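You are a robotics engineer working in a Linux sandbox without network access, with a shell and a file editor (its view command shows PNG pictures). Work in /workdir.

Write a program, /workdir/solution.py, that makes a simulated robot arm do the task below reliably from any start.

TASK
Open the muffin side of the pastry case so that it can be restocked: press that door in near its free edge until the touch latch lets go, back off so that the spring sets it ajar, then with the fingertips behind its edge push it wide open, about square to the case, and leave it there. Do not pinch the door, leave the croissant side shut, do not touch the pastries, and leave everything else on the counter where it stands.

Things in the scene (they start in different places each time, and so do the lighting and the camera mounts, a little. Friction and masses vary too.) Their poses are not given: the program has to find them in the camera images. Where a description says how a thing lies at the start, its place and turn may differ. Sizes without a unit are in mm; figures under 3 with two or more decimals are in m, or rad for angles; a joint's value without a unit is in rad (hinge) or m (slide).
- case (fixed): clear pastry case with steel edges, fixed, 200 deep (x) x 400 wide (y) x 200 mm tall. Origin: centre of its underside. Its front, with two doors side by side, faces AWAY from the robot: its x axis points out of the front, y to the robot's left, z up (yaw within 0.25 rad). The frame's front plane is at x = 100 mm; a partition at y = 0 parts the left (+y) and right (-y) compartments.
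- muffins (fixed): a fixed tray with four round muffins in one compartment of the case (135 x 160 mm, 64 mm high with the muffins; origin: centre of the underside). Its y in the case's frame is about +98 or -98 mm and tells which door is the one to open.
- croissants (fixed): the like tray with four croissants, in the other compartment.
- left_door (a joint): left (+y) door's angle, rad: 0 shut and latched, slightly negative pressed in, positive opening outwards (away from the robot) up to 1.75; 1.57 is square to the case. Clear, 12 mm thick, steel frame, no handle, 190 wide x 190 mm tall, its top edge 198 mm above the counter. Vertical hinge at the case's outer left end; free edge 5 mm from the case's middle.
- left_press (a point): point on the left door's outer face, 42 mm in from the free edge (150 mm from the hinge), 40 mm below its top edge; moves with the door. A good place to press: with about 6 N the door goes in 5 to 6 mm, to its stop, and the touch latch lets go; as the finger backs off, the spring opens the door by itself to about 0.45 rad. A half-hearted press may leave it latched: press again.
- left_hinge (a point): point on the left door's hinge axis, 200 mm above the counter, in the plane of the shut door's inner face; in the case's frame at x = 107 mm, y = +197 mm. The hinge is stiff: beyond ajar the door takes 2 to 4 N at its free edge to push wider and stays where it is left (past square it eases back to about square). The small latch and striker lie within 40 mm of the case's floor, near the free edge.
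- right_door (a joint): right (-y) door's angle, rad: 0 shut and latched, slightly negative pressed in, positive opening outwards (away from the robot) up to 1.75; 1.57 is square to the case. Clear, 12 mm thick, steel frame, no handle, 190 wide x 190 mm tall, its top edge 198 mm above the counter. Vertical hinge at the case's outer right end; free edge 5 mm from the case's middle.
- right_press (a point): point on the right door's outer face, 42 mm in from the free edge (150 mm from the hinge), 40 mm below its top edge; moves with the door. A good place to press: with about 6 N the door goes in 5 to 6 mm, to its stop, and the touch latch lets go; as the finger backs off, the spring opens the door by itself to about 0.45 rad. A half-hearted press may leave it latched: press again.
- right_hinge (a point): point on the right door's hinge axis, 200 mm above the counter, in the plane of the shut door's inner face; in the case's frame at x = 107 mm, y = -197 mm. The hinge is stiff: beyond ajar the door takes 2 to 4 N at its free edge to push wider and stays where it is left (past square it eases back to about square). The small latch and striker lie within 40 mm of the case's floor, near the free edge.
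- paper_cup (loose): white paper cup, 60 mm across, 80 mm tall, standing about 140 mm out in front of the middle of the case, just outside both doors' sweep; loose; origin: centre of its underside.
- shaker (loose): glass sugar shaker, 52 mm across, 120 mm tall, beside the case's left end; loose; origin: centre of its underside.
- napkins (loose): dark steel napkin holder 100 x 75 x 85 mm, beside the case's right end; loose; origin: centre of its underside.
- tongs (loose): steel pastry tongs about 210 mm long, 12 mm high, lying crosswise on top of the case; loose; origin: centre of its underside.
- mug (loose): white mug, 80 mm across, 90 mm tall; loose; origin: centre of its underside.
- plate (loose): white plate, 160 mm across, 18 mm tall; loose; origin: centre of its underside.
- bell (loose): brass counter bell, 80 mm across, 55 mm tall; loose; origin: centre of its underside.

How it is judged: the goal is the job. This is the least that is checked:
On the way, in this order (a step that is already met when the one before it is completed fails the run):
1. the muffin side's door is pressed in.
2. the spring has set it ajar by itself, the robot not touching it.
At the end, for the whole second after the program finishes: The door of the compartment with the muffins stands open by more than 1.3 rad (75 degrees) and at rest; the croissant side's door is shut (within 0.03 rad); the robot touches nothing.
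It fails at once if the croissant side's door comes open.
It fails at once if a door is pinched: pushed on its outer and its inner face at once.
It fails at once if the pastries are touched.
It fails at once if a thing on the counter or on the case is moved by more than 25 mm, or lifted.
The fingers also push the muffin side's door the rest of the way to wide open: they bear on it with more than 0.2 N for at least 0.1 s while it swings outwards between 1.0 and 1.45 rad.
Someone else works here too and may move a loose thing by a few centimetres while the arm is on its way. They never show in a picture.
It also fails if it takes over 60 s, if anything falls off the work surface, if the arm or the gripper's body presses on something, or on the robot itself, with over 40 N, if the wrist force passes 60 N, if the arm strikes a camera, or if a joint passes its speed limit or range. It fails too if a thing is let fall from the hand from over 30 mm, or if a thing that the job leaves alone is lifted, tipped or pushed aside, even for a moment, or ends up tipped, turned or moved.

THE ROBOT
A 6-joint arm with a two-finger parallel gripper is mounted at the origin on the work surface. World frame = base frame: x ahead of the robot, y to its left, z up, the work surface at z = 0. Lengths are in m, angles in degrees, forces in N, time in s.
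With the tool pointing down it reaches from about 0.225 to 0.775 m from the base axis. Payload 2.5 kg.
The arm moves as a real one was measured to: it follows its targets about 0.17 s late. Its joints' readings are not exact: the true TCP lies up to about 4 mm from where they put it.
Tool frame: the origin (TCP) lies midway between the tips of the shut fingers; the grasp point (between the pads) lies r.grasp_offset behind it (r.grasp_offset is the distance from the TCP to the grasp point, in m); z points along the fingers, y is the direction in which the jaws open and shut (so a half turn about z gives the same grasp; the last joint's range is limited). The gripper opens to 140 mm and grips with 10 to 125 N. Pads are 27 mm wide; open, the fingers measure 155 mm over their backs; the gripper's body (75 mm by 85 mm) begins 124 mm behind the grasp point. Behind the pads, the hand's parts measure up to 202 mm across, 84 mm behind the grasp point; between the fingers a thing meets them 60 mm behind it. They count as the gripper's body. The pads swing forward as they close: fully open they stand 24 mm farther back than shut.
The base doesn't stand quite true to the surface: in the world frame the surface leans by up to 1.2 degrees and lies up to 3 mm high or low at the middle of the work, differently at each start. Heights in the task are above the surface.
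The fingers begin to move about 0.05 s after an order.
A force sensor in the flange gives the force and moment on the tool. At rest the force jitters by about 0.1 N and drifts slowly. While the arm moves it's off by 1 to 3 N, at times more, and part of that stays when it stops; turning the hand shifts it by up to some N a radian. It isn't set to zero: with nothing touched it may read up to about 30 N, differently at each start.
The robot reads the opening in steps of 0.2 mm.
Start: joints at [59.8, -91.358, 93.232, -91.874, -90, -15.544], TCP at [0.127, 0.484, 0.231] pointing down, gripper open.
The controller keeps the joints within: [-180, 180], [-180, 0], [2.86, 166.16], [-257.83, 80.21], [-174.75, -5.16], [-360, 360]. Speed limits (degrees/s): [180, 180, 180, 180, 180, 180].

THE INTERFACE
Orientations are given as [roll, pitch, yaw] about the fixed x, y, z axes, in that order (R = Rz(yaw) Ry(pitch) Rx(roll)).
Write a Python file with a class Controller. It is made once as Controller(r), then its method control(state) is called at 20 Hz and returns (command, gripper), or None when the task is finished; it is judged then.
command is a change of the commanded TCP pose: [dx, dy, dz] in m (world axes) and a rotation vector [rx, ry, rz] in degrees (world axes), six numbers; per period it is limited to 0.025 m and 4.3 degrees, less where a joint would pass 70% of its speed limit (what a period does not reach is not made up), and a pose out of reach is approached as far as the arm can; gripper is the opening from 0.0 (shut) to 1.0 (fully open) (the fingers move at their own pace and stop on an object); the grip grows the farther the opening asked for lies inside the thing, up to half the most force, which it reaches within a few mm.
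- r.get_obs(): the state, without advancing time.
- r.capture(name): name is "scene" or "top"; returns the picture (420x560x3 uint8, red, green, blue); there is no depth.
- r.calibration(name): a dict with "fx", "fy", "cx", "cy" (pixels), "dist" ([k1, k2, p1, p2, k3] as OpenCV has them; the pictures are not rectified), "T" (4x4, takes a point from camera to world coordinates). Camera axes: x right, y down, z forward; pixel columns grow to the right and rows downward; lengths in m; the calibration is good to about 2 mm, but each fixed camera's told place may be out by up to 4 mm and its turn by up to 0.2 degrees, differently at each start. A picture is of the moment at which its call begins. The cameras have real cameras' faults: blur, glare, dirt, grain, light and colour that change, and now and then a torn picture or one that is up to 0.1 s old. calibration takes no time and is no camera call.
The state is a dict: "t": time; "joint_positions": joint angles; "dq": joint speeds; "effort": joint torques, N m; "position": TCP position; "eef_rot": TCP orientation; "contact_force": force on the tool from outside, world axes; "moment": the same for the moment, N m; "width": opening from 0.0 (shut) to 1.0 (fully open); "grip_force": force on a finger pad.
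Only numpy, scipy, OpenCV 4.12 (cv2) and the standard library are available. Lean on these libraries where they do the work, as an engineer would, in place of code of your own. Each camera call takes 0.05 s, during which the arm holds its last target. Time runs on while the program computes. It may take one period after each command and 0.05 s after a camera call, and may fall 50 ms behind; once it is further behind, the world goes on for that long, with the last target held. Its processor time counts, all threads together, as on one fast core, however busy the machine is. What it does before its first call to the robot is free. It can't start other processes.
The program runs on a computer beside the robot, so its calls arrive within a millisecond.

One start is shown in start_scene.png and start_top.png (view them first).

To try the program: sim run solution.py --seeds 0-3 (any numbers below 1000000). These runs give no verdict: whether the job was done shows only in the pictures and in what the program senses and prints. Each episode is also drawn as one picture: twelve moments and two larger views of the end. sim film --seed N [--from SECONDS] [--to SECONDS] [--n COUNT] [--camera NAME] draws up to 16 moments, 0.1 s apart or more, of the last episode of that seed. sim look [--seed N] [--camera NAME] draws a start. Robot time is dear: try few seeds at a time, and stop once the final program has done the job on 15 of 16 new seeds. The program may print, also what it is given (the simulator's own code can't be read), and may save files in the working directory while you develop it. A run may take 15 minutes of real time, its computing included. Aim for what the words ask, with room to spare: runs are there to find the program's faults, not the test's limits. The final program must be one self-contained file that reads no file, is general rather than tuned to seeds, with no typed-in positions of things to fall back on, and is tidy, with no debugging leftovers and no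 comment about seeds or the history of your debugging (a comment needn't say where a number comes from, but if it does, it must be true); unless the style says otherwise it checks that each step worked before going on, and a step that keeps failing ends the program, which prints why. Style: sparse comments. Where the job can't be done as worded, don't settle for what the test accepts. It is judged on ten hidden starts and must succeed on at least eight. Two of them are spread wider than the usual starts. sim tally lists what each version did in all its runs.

View /workdir/start_scene.png

View /workdir/start_top.png

```bash
cd /workdir; ls -la; sim --help; sim run --help; sim look --help; sim film --help; nproc; python3 -c "import cv2,scipy,numpy;print(cv2.__version__,scipy.__version__,numpy.__version__)"
```

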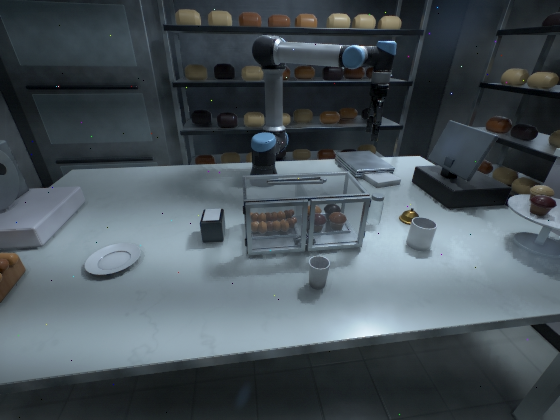

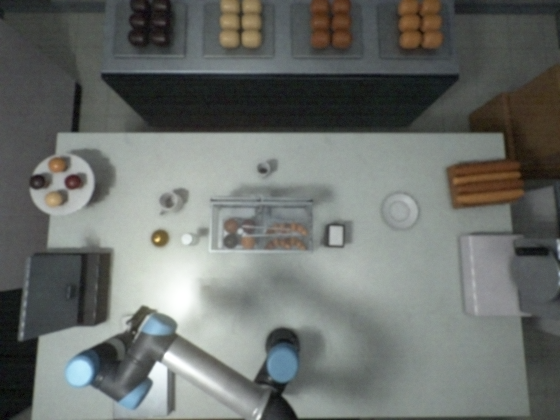

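```text
total 580
drwxr-xr-x  3 agent agent   4096 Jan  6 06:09 .
drwxr-xr-x 23 root  root    4096 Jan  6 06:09 ..
drwxr-xr-x  2 agent agent   4096 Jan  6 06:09 pics
-rw-r--r--  1 agent agent 270564 Jan  1  1970 start_scene.png
-rw-r--r--  1 agent agent 304154 Jan  1  1970 start_top.png
usage: sim [-h] {run,look,film,tally} ...

positional arguments:
  {run,look,film,tally}

options:
  -h, --help            show this help message and exit
usage: sim run [-h] [--seeds SEEDS] [--film] program

positional arguments:
  program

options:
  -h, --help     show this help message and exit
  --seeds SEEDS
  --film
usage: sim look [-h] [--seed SEED] [--camera CAMERA]

options:
  -h, --help       show this help message and exit
  --seed SEED
  --camera CAMERA
usage: sim film [-h] [--seed SEED] [--from START] [--to STOP] [--n N]
                [--camera CAMERA]

options:
  -h, --help       show this help message and exit
  --seed SEED
  --from START
  --to STOP
  --n N
  --camera CAMERA
4
4.12.0 1.16.1 2.3.5
```

```bash
cd /workdir; mkdir -p data; cat > grab.py <<'E'
import numpy as np, pickle, time
class Controller:
    def __init__(s,r):
        s.r=r
    def control(s,st):
        r=s.r
        d={'st':st,'go':r.grasp_offset}
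        for n in('scene','top'):
            d[n]=[r.capture(n) for _ in range(5)]
            d[n+'_cal']=r.calibration(n)
        print(st,r.grasp_offset,d['scene_cal'],d['top_cal'])
        pickle.dump(d,open('/workdir/data/g%d.pkl'%(time.time()*1000),'wb'))
        return None
E
time sim run grab.py --seeds 0-3; ls -la data pics; sim look --seed 1; sim tally
```

```text
seed 0: ran (1.8 s)
  peaks (forces smoothed over 0.04 s; joint_speed as a share of its limit): {'wrist_N': 0.02, 'joint_speed': 0.0}
  printed:
    {'t': 0.0, 'joint_positions': array([ 59.79891753, -91.35880798,  93.23306752, -91.87378245,
           -90.00021046, -15.54617845]), 'dq': array([ 0.03791561, -0.02372243, -0.03291979, -0.08764767, -0.03055222,
           -0.0157118 ]), 'effort': array([ 5.01466157e-02, -2.29310095e+01, -2.36618808e+01, -2.66237493e+00,
           -1.58105742e-02,  1.93790001e-02]), 'position': array([0.12650675, 0.48373077, 0.23119284]), 'eef_rot': array([1.79999925e+02, 5.16041939e-04, 7.53450960e+01]), 'contact_force': array([ 3.15081936,  5.30830031, -8.84371437]), 'moment': array([ 0.13934537, -0.1837531 , -0.05972958]), 'grip_force': 0.0, 'width': 1.0004785714285713} 0.0188 {'fx': 288.3222222222222, 'fy': 288.3222222222222, 'cx': 279.5, 'cy': 209.5, 'dist': array([-0.0091,  0.0116,  0.    ,  0.    ,  0.    ]), 'T': array([[ 0.18856964,  0.52173371, -0.83200687,  1.35966173],
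           [ 0.98193868, -0.08686124,  0.16808201, -0.13618737],
           [ 0.01542491, -0.84867489, -0.5286899 ,  0.63574744],
           [ 0.        ,  0.        ,  0.        ,  1.        ]])} {'fx': 306.32000000000005, 'fy': 306.32000000000005, 'cx': 278.45000000000005, 'cy': 210.13, 'dist': array([0., 0., 0., 0., 0.]), 'T': array([[-5.90188016e-03, -9.89263157e-01,  1.46025933e-01,
             3.94731034e-01],
           [-9.99938644e-01,  7.20728377e-03,  8.41208292e-03,
            -1.07490092e-03],
           [-9.37421405e-03, -1.45967326e-01, -9.89244997e-01,
             1.36751636e+00],
           [ 0.00000000e+00,  0.00000000e+00,  0.00000000e+00,
             1.00000000e+00]])}
seed 1: ran (1.8 s)
  peaks (forces smoothed over 0.04 s; joint_speed as a share of its limit): {'wrist_N': 0.03, 'joint_speed': 0.0}
  printed:
    {'t': 0.0, 'joint_positions': array([ 59.79960508, -91.35743288,  93.23169242, -91.87447   ,
           -90.00021046, -15.5441158 ]), 'dq': array([-0.02326584,  0.00088016, -0.08385176,  0.00572343,  0.06318999,
            0.10188369]), 'effort': array([-4.26200477e-01, -2.21885544e+01, -2.36858302e+01, -2.69092879e+00,
            2.24705685e-02,  4.51269653e-02]), 'position': array([0.12650815, 0.48374467, 0.23119428]), 'eef_rot': array([ 1.79999741e+02, -1.46362583e-04,  7.53437209e+01]), 'contact_force': array([ 0.58395769, -5.59356798, -2.2948525 ]), 'moment': array([-0.05338986,  0.02209855, -0.0523139 ]), 'grip_force': 0.0, 'width': 1.0004785714285713} 0.0188 {'fx': 288.3222222222222, 'fy': 288.3222222222222, 'cx': 279.5, 'cy': 209.5, 'dist': array([-0.0091,  0.0116,  0.    ,  0.    ,  0.    ]), 'T': array([[ 0.22305146,  0.4760908 , -0.85063835,  1.37115862],
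           [ 0.97480214, -0.10627637,  0.19612781, -0.15044919],
           [ 0.00297189, -0.87295068, -0.48779943,  0.58547111],
           [ 0.        ,  0.        ,  0.        ,  1.        ]])} {'fx': 306.32000000000005, 'fy': 306.32000000000005, 'cx': 278.45000000000005, 'cy': 210.13, 'dist': array([0., 0., 0., 0., 0.]), 'T': array([[-2.00639517e-02, -9.90259123e-01,  1.37783550e-01,
             4.02239042e-01],
           [-9.99797692e-01,  2.00680879e-02, -1.35927290e-03,
             2.54894578e-02],
           [-1.41902000e-03, -1.37782948e-01, -9.90461431e-01,
             1.39043369e+00],
           [ 0.00000000e+00,  0.00000000e+00,  0.00000000e+00,
             1.00000000e+00]])}
seed 2: ran (1.8 s)
  peaks (forces smoothed over 0.04 s; joint_speed as a share of its limit): {'wrist_N': 0.03, 'joint_speed': 0.0}
  printed:
    {'t': 0.0, 'joint_positions': array([ 59.80098018, -91.35743288,  93.23237997, -91.87378245,
           -90.00089801, -15.54342825]), 'dq': array([-0.0324109 , -0.02241972,  0.03409477,  0.02621317,  0.0102286 ,
           -0.06073444]), 'effort': array([ 1.65794732e-01, -2.32215233e+01, -2.36509630e+01, -2.65488975e+00,
           -7.74753494e-03, -3.48739464e-02]), 'position': array([0.12649587, 0.48373837, 0.23118718]), 'eef_rot': array([1.79999447e+02, 1.36268409e-03, 7.53444084e+01]), 'contact_force': array([-0.2422622 , -1.69326825, -7.73128501]), 'moment': array([ 0.05293114,  0.11122996, -0.02479915]), 'grip_force': 0.0, 'width': 1.0004785714285713} 0.0188 {'fx': 288.3222222222222, 'fy': 288.3222222222222, 'cx': 279.5, 'cy': 209.5, 'dist': array([-0.0091,  0.0116,  0.    ,  0.    ,  0.    ]), 'T': array([[ 0.17875348,  0.51492491, -0.83839104,  1.37718871],
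           [ 0.98386893, -0.09961891,  0.14858667, -0.13319691],
           [-0.00700862, -0.85142728, -0.52442585,  0.62297038],
           [ 0.        ,  0.        ,  0.        ,  1.        ]])} {'fx': 306.32000000000005, 'fy': 306.32000000000005, 'cx': 278.45000000000005, 'cy': 210.13, 'dist': array([0., 0., 0., 0., 0.]), 'T': array([[ 0.01473736, -0.98810827,  0.15305184,  0.38400988],
           [-0.99982206, -0.01636535, -0.00938244,  0.02258826],
           [ 0.01177561, -0.15288633, -0.98817362,  1.38957395],
           [ 0.        ,  0.        ,  0.        ,  1.        ]])}
seed 3: ran (1.8 s)
  peaks (forces smoothed over 0.04 s; joint_speed as a share of its limit): {'wrist_N': 0.03, 'joint_speed': 0.0}
  printed:
    {'t': 0.0, 'joint_positions': array([ 59.80029263, -91.35812043,  93.23169242, -91.87378245,
           -89.99883536, -15.5441158 ]), 'dq': array([-0.02452192,  0.04790088,  0.00269528,  0.07212354, -0.00542158,
           -0.05441796]), 'effort': array([ 5.56831574e-01, -2.33433613e+01, -2.36561585e+01, -2.59781142e+00,
            4.99816329e-02, -6.92641579e-03]), 'position': array([0.12649272, 0.48374607, 0.23119886]), 'eef_rot': array([-1.79998934e+02, -5.14861892e-04,  7.53444084e+01]), 'contact_force': array([2.66759796, 0.34687213, 0.94758863]), 'moment': array([ 0.00463004, -0.03649821, -0.0132825 ]), 'grip_force': 0.0, 'width': 1.0004785714285713} 0.0188 {'fx': 288.3222222222222, 'fy': 288.3222222222222, 'cx': 279.5, 'cy': 209.5, 'dist': array([-0.0091,  0.0116,  0.    ,  0.    ,  0.    ]), 'T': array([[ 0.19107177,  0.53076351, -0.82570072,  1.36545354],
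           [ 0.98157026, -0.10042165,  0.16258944, -0.1440715 ],
           [ 0.00337832, -0.84154951, -0.54016942,  0.63658358],
           [ 0.        ,  0.        ,  0.        ,  1.        ]])} {'fx': 306.32000000000005, 'fy': 306.32000000000005, 'cx': 278.45000000000005, 'cy': 210.13, 'dist': array([0., 0., 0., 0., 0.]), 'T': array([[ 0.02338126, -0.98956965,  0.14214507,  0.37458817],
           [-0.99964716, -0.02134926,  0.01580375,  0.01695763],
           [-0.01260422, -0.14246443, -0.98971967,  1.38604056],
           [ 0.        ,  0.        ,  0.        ,  1.        ]])}
4 run
data:
total 27592
drwxr-xr-x 2 agent agent    4096 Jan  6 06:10 .
drwxr-xr-x 4 agent agent    4096 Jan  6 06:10 ..
-rw-r--r-- 1 agent agent 7057868 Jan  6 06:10 g1799215822071.pkl
-rw-r--r-- 1 agent agent 7057868 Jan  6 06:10 g1799215822218.pkl
-rw-r--r-- 1 agent agent 7057868 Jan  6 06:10 g1799215822623.pkl
-rw-r--r-- 1 agent agent 7057868 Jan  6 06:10 g1799215822780.pkl

pics:
total 8
drwxr-xr-x 2 agent agent 4096 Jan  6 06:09 .
drwxr-xr-x 4 agent agent 4096 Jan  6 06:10 ..
picture: /workdir/pics/look_1.png
version 1, grab.py: 4 runs, on seeds 0-3; peak wrist force 0 N, highest fall 0 mm, largest shift of a thing to be left alone 0 mm
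The program as it stands hasn't run.

real	0m15.085s
user	0m0.025s
sys	0m0.014s
```

```bash
cd /workdir; cat > v.py <<'E'
import pickle,glob,cv2,numpy as np
rows=[]
for f in sorted(glob.glob('data/g*.pkl')):
    d=pickle.load(open(f,'rb'))
    a=np.median(d['scene'],0).astype(np.uint8)[140:320,190:430]
    b=np.median(d['top'],0).astype(np.uint8)[120:300,150:390]
    rows.append(cv2.resize(np.hstack([a,b]),None,fx=3.5,fy=3.5,interpolation=cv2.INTER_CUBIC)[...,::-1])
cv2.imwrite('a.png',np.vstack(rows[:2]));cv2.imwrite('b.png',np.vstack(rows[2:4]))
E
python3 v.py
```

View /workdir/a.png

View /workdir/b.png

View /workdir/pics/look_1.png

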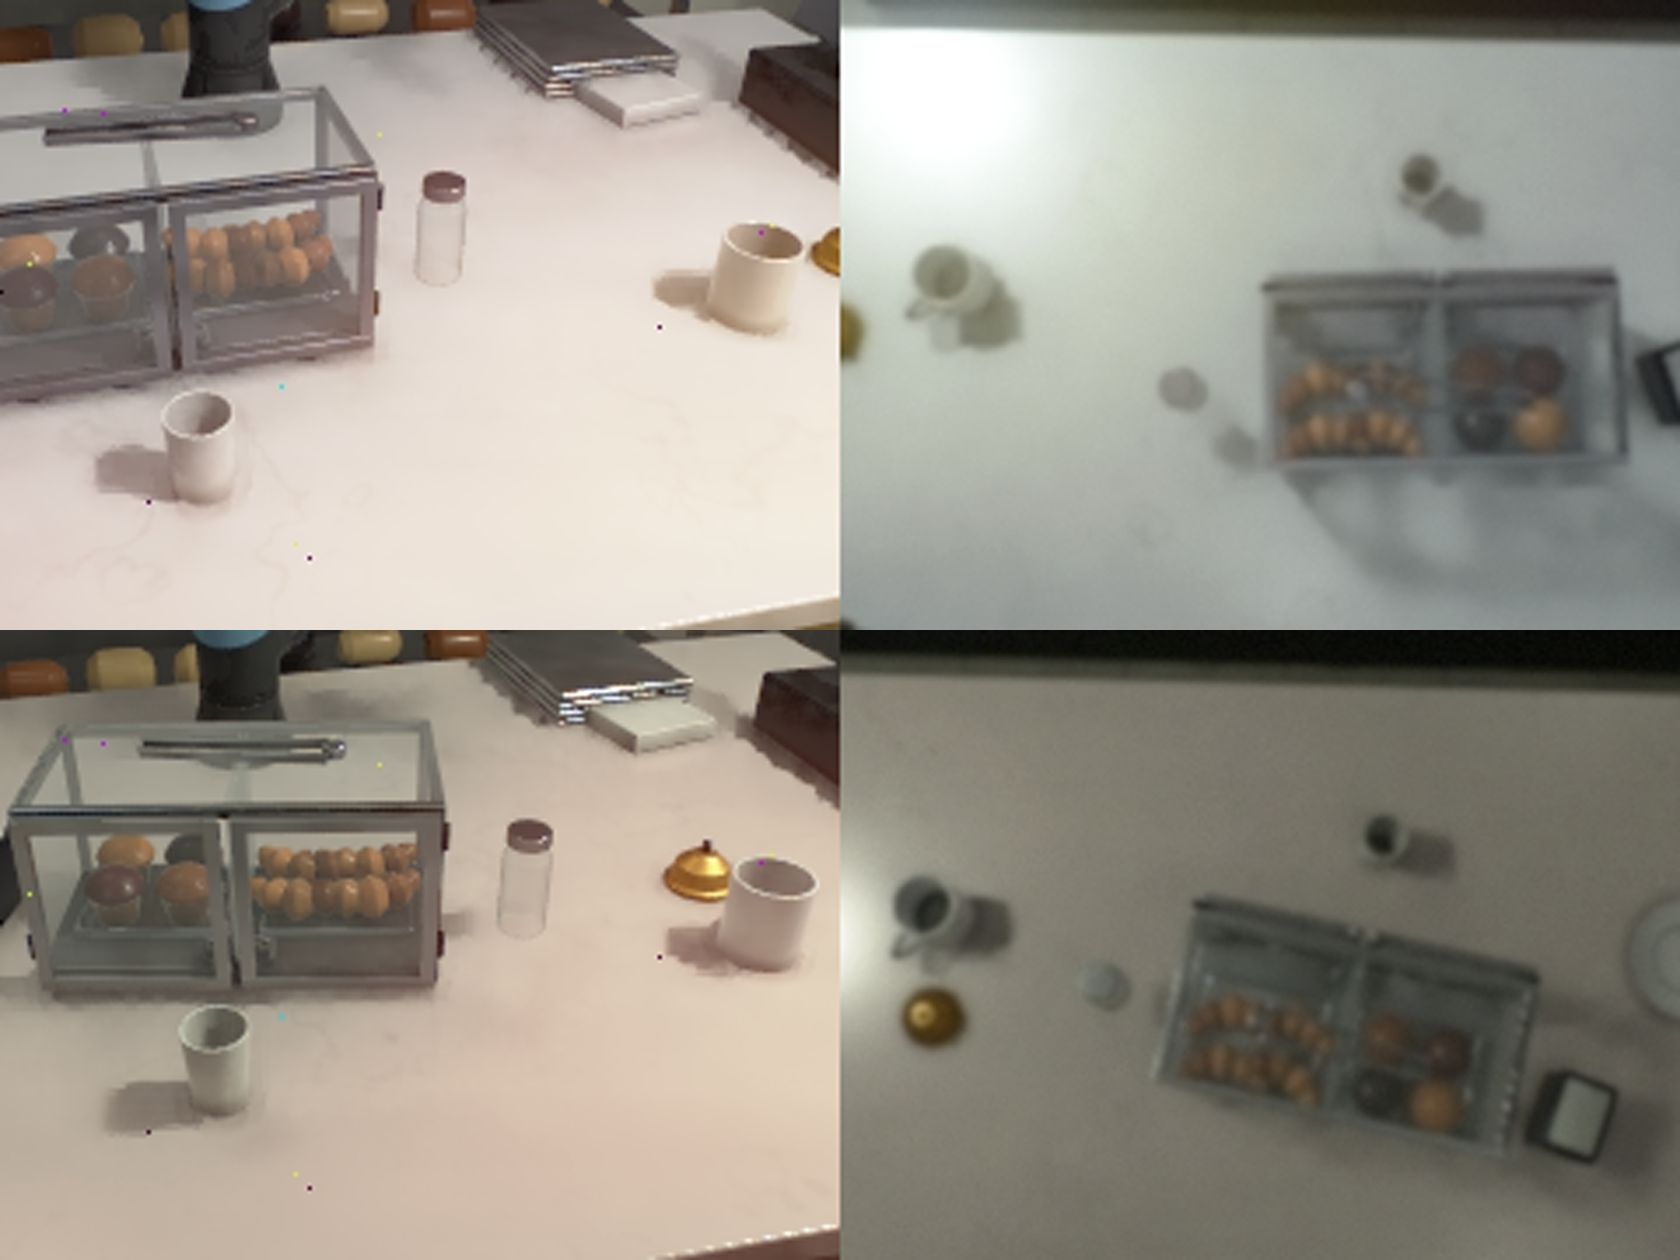

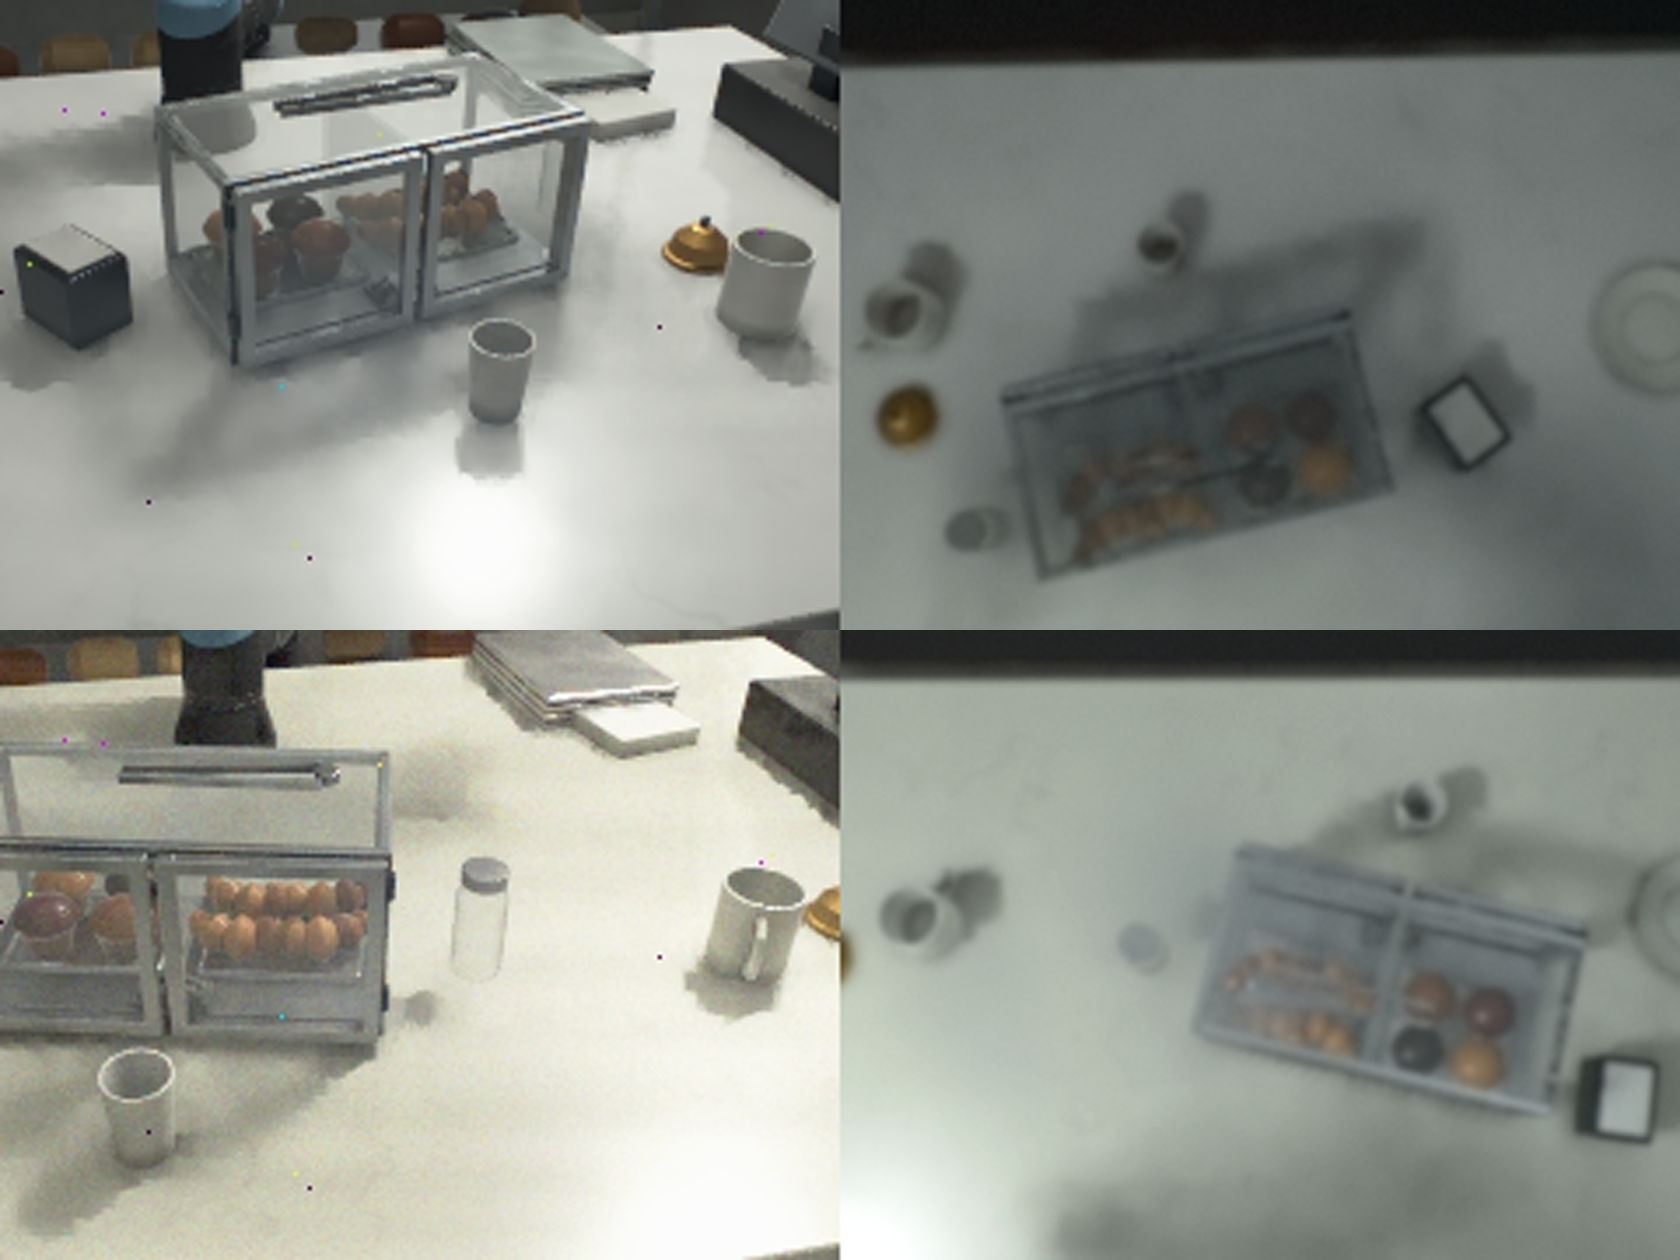

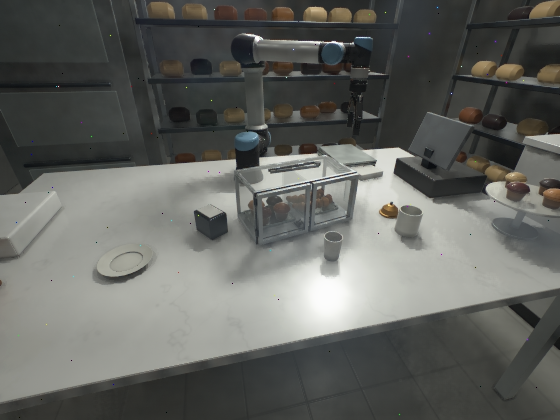

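```bash
cd /workdir; sed -i '/print(st/d' grab.py; sim run grab.py --seeds 4-15 | tail -1; cat > v.py <<'E'
import pickle,glob,cv2,numpy as np
rows=[]
for f in sorted(glob.glob('data/g*.pkl'))[4:]:
    d=pickle.load(open(f,'rb'))
    a=np.median(d['scene'],0).astype(np.uint8)[140:310,160:400]
    b=np.median(d['top'],0).astype(np.uint8)[120:290,170:410]
    rows.append(cv2.resize(np.hstack([a,b]),None,fx=2,fy=2,interpolation=cv2.INTER_CUBIC)[...,::-1])
cv2.imwrite('a.png',np.hstack([np.vstack(rows[:6]),np.vstack(rows[6:])]))
E
python3 v.py
```

View /workdir/a.png

```text
12 run
```

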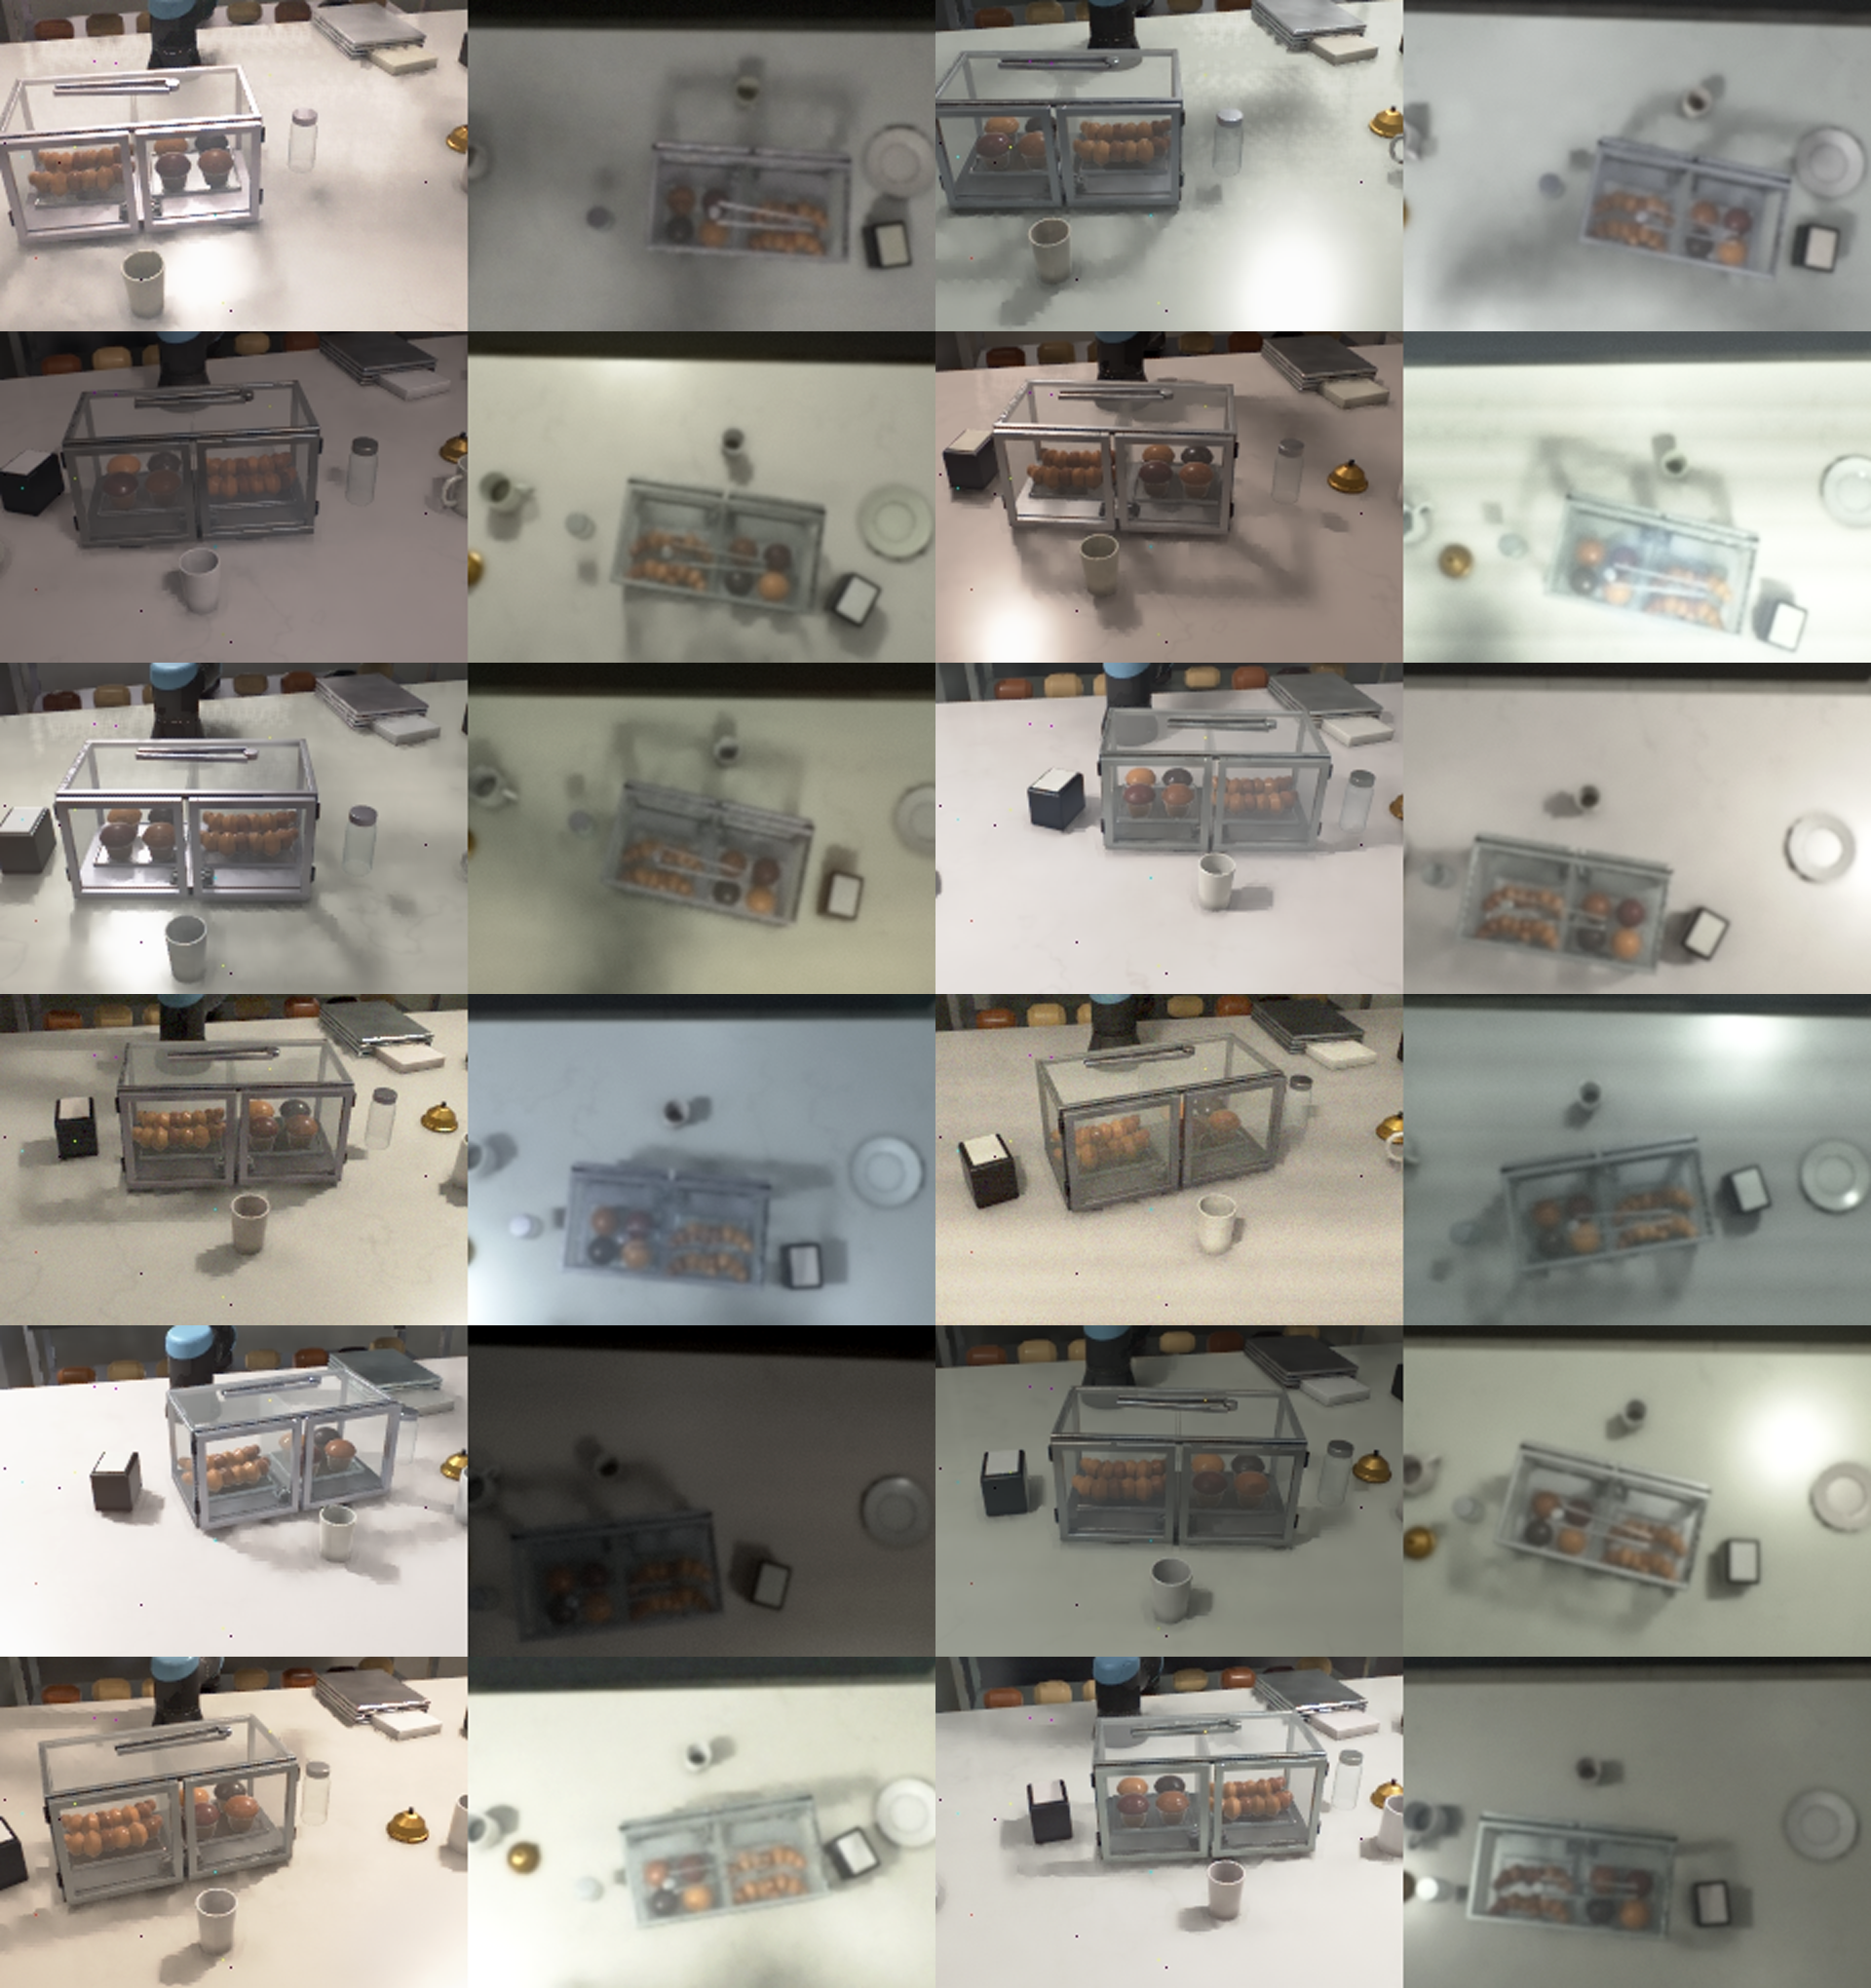

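```bash
cd /workdir; cat > vis.py <<'E'
import numpy as np, cv2, pickle, glob, time
from scipy.spatial.transform import Rotation as Rot
from scipy.optimize import minimize
class View:
    def __init__(s, cal, frames):
        s.cal=cal
        s.rgb=np.median(frames,0).astype(np.float32)
        g=cv2.medianBlur(s.rgb,3) if 0 else s.rgb
        s.log=np.log(g.mean(2)+8)
        s.Tinv=np.linalg.inv(cal['T'])
    def project(s,P):
        c=s.cal; p=P@s.Tinv[:3,:3].T+s.Tinv[:3,3]
        x,y=p[...,0]/p[...,2],p[...,1]/p[...,2]
        r2=x*x+y*y; k=1+r2*(c['dist'][0]+r2*c['dist'][1])
        return np.stack([c['fx']*x*k+c['cx'],c['fy']*y*k+c['cy']],-1)
    def sample(s,img,P):
        uv=s.project(P).astype(np.float32)
        return cv2.remap(img,uv,None,cv2.INTER_LINEAR,borderMode=cv2.BORDER_REPLICATE)
    def field(s,sig,soft,spread=0):
        b=cv2.GaussianBlur(s.log,(0,0),sig)
        gx=cv2.Sobel(b,-1,1,0)/8; gy=cv2.Sobel(b,-1,0,1)/8
        m=gx*gx+gy*gy+soft**2
        f=np.dstack([(gx*gx-gy*gy)/m,2*gx*gy/m])
        return cv2.GaussianBlur(f,(0,0),spread) if spread else f
def pts(segs,step):
    P=[];D=[]
    for a,b in segs:
        a=np.array(a,float);b=np.array(b,float);L=np.linalg.norm(b-a);n=max(2,int(L/step))
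        for t in (np.arange(n)+.5)/n: P.append(a+t*(b-a));D.append((b-a)/L)
    return np.array(P),np.array(D)
def place(poses,P):
    poses=np.atleast_2d(poses);c=np.cos(poses[:,2:3]);s=np.sin(poses[:,2:3])
    z=poses[:,3:4] if poses.shape[1]>3 else 0*c
    return np.stack([poses[:,0:1]+c*P[:,0]-s*P[:,1],poses[:,1:2]+s*P[:,0]+c*P[:,1],z+P[:,2]],-1)
def score(v,f,poses,P,D):
    A=v.project(place(poses,P));B=v.project(place(poses,P+.005*D));d=B-A
    n=(d**2).sum(-1)
    s=cv2.remap(f,A.astype(np.float32),None,cv2.INTER_LINEAR)
    return (-(s[...,0]*(d[...,0]**2-d[...,1]**2)+s[...,1]*2*d[...,0]*d[...,1])/n).mean(1)
def rect(x0,x1,y0,y1,z): return [((x0,y0,z),(x0,y1,z)),((x1,y0,z),(x1,y1,z)),((x0,y0,z),(x1,y0,z)),((x0,y1,z),(x1,y1,z))]
def face(x,y0,y1,z0,z1): return [((x,y0,z0),(x,y1,z0)),((x,y0,z1),(x,y1,z1)),((x,y0,z0),(x,y0,z1)),((x,y1,z0),(x,y1,z1))]
TOP=rect(-.1,.119,-.2,.2,.2)
SC=rect(-.1,.119,-.2,.2,.2)[:1]+rect(-.1,.119,-.2,.2,.2)[2:]+face(.119,.005,.195,.008,.198)+face(.119,-.195,-.005,.008,.198)
def load():
    for f in sorted(glob.glob('data/g*.pkl')):
        d=pickle.load(open(f,'rb')); yield [View(d[n+'_cal'],d[n]) for n in('scene','top')]
if __name__=='__main__':
    out=[];res=[]
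    for sc,tp in load():
        t=time.time()
        G=np.stack(np.meshgrid(np.arange(.28,.66,.01),np.arange(-.25,.25,.01),np.arange(-.45,.46,.05)),-1).reshape(-1,3)
        ms=[(sc,sc.field(.8,.03,1.5),*pts(SC,.04)),(tp,tp.field(1,.015,1),*pts(TOP,.03))]
        S=np.concatenate([sum(score(v,f,g,P,D) for v,f,P,D in ms) for g in np.array_split(G,40)])
        p=G[S.argmax()];far=np.linalg.norm((G-p)*[1,1,.2],axis=1)>.035
        ms=[(sc,sc.field(.7,.04,.6),*pts(SC,.01)),(tp,tp.field(1,.03),*pts(TOP,.01))]
        r=minimize(lambda q:-sum(score(v,f,q,P,D) for v,f,P,D in ms)[0],p,method='Nelder-Mead',options=dict(initial_simplex=p+np.vstack([np.zeros(3),np.diag([.005,.005,.02])]),xatol=2e-4,fatol=1e-4))
        print(p.round(3),S.max().round(2),S[far].max().round(2),r.x.round(4),round(r.fun,2),round(time.time()-t,2));res.append(r.x)
        Y,Z=np.meshgrid(np.arange(-.23,.23,.001),np.arange(.23,-.03,-.001));P=np.stack([0*Y+.119,Y,Z],-1)
        a=sc.sample(sc.rgb,place(r.x,P.reshape(-1,3)).reshape(P.shape))
        Y,X=np.meshgrid(np.arange(-.23,.23,.001),np.arange(-.12,.14,.001)[:260]);P=np.stack([X,Y,0*Y+.2],-1)
        b=tp.sample(tp.rgb,place(r.x,P.reshape(-1,3)).reshape(P.shape))
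        c=sc.sample(sc.rgb,place(r.x,P.reshape(-1,3)).reshape(P.shape))
        out.append(np.hstack([k[:260]/k.mean()*120 for k in(a,b,c)]))
    np.save('poses.npy',res)
    cv2.imwrite('a.png',np.vstack(out[:6]+[np.mean(out,0)])[...,::-1])
    m=np.mean(out,0);m=cv2.resize(np.vstack(np.hsplit(m,3)),None,fx=2,fy=2)
    cv2.imwrite('b.png',m[...,::-1])
E
python3 vis.py
```

View /workdir/a.png

View /workdir/b.png

```text
[ 0.49 -0.13  0.05] 1.15 0.81 [ 0.4896 -0.1333  0.0454] -1.16 0.49
[ 0.47 -0.05 -0.2 ] 1.13 0.8 [ 0.4726 -0.0533 -0.1791] -1.04 0.45
[0.42 0.13 0.2 ] 1.27 0.91 [0.4238 0.1275 0.2079] -1.29 0.45
[ 0.52 -0.1  -0.2 ] 1.07 0.81 [ 0.5211 -0.1019 -0.2132] -0.9 0.46
[ 0.52 -0.13 -0.05] 1.01 0.78 [ 0.5272 -0.1298 -0.0576] -0.99 0.47
[ 0.48 -0.04 -0.15] 1.23 0.93 [ 0.4831 -0.0445 -0.1264] -1.29 0.48
[ 0.54 -0.03 -0.2 ] 1.11 0.89 [ 0.5389 -0.0266 -0.2059] -1.04 0.48
[ 0.44  0.04 -0.1 ] 1.16 0.75 [ 0.4393  0.0407 -0.0989] -1.07 0.46
[0.41 0.13 0.15] 1.3 0.84 [0.4129 0.1274 0.1498] -1.23 0.49
[ 0.51 -0.07  0.15] 1.2 0.78 [ 0.5063 -0.0699  0.137 ] -1.08 0.5
[ 0.49 -0.14 -0.15] 0.96 0.83 [ 0.4914 -0.1337 -0.163 ] -0.96 0.48
[ 0.44 -0.04 -0.25] 0.9 0.64 [ 0.4488 -0.0403 -0.2257] -0.81 0.49
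[ 0.43  0.11 -0.15] 1.02 0.71 [ 0.4326  0.1133 -0.1504] -0.9 0.47
[0.47 0.03 0.15] 1.05 0.83 [0.4684 0.0297 0.1583] -0.97 0.47
[ 0.52  0.06 -0.25] 1.07 0.89 [ 0.5194  0.0585 -0.2231] -1.07 0.46
[ 0.47  0.11 -0.1 ] 1.04 0.8 [ 0.4638  0.1104 -0.1167] -1.01 0.49
[ WARN:0@10.776] global loadsave.cpp:1063 imwrite_ Unsupported depth image for selected encoder is fallbacked to CV_8U.
```

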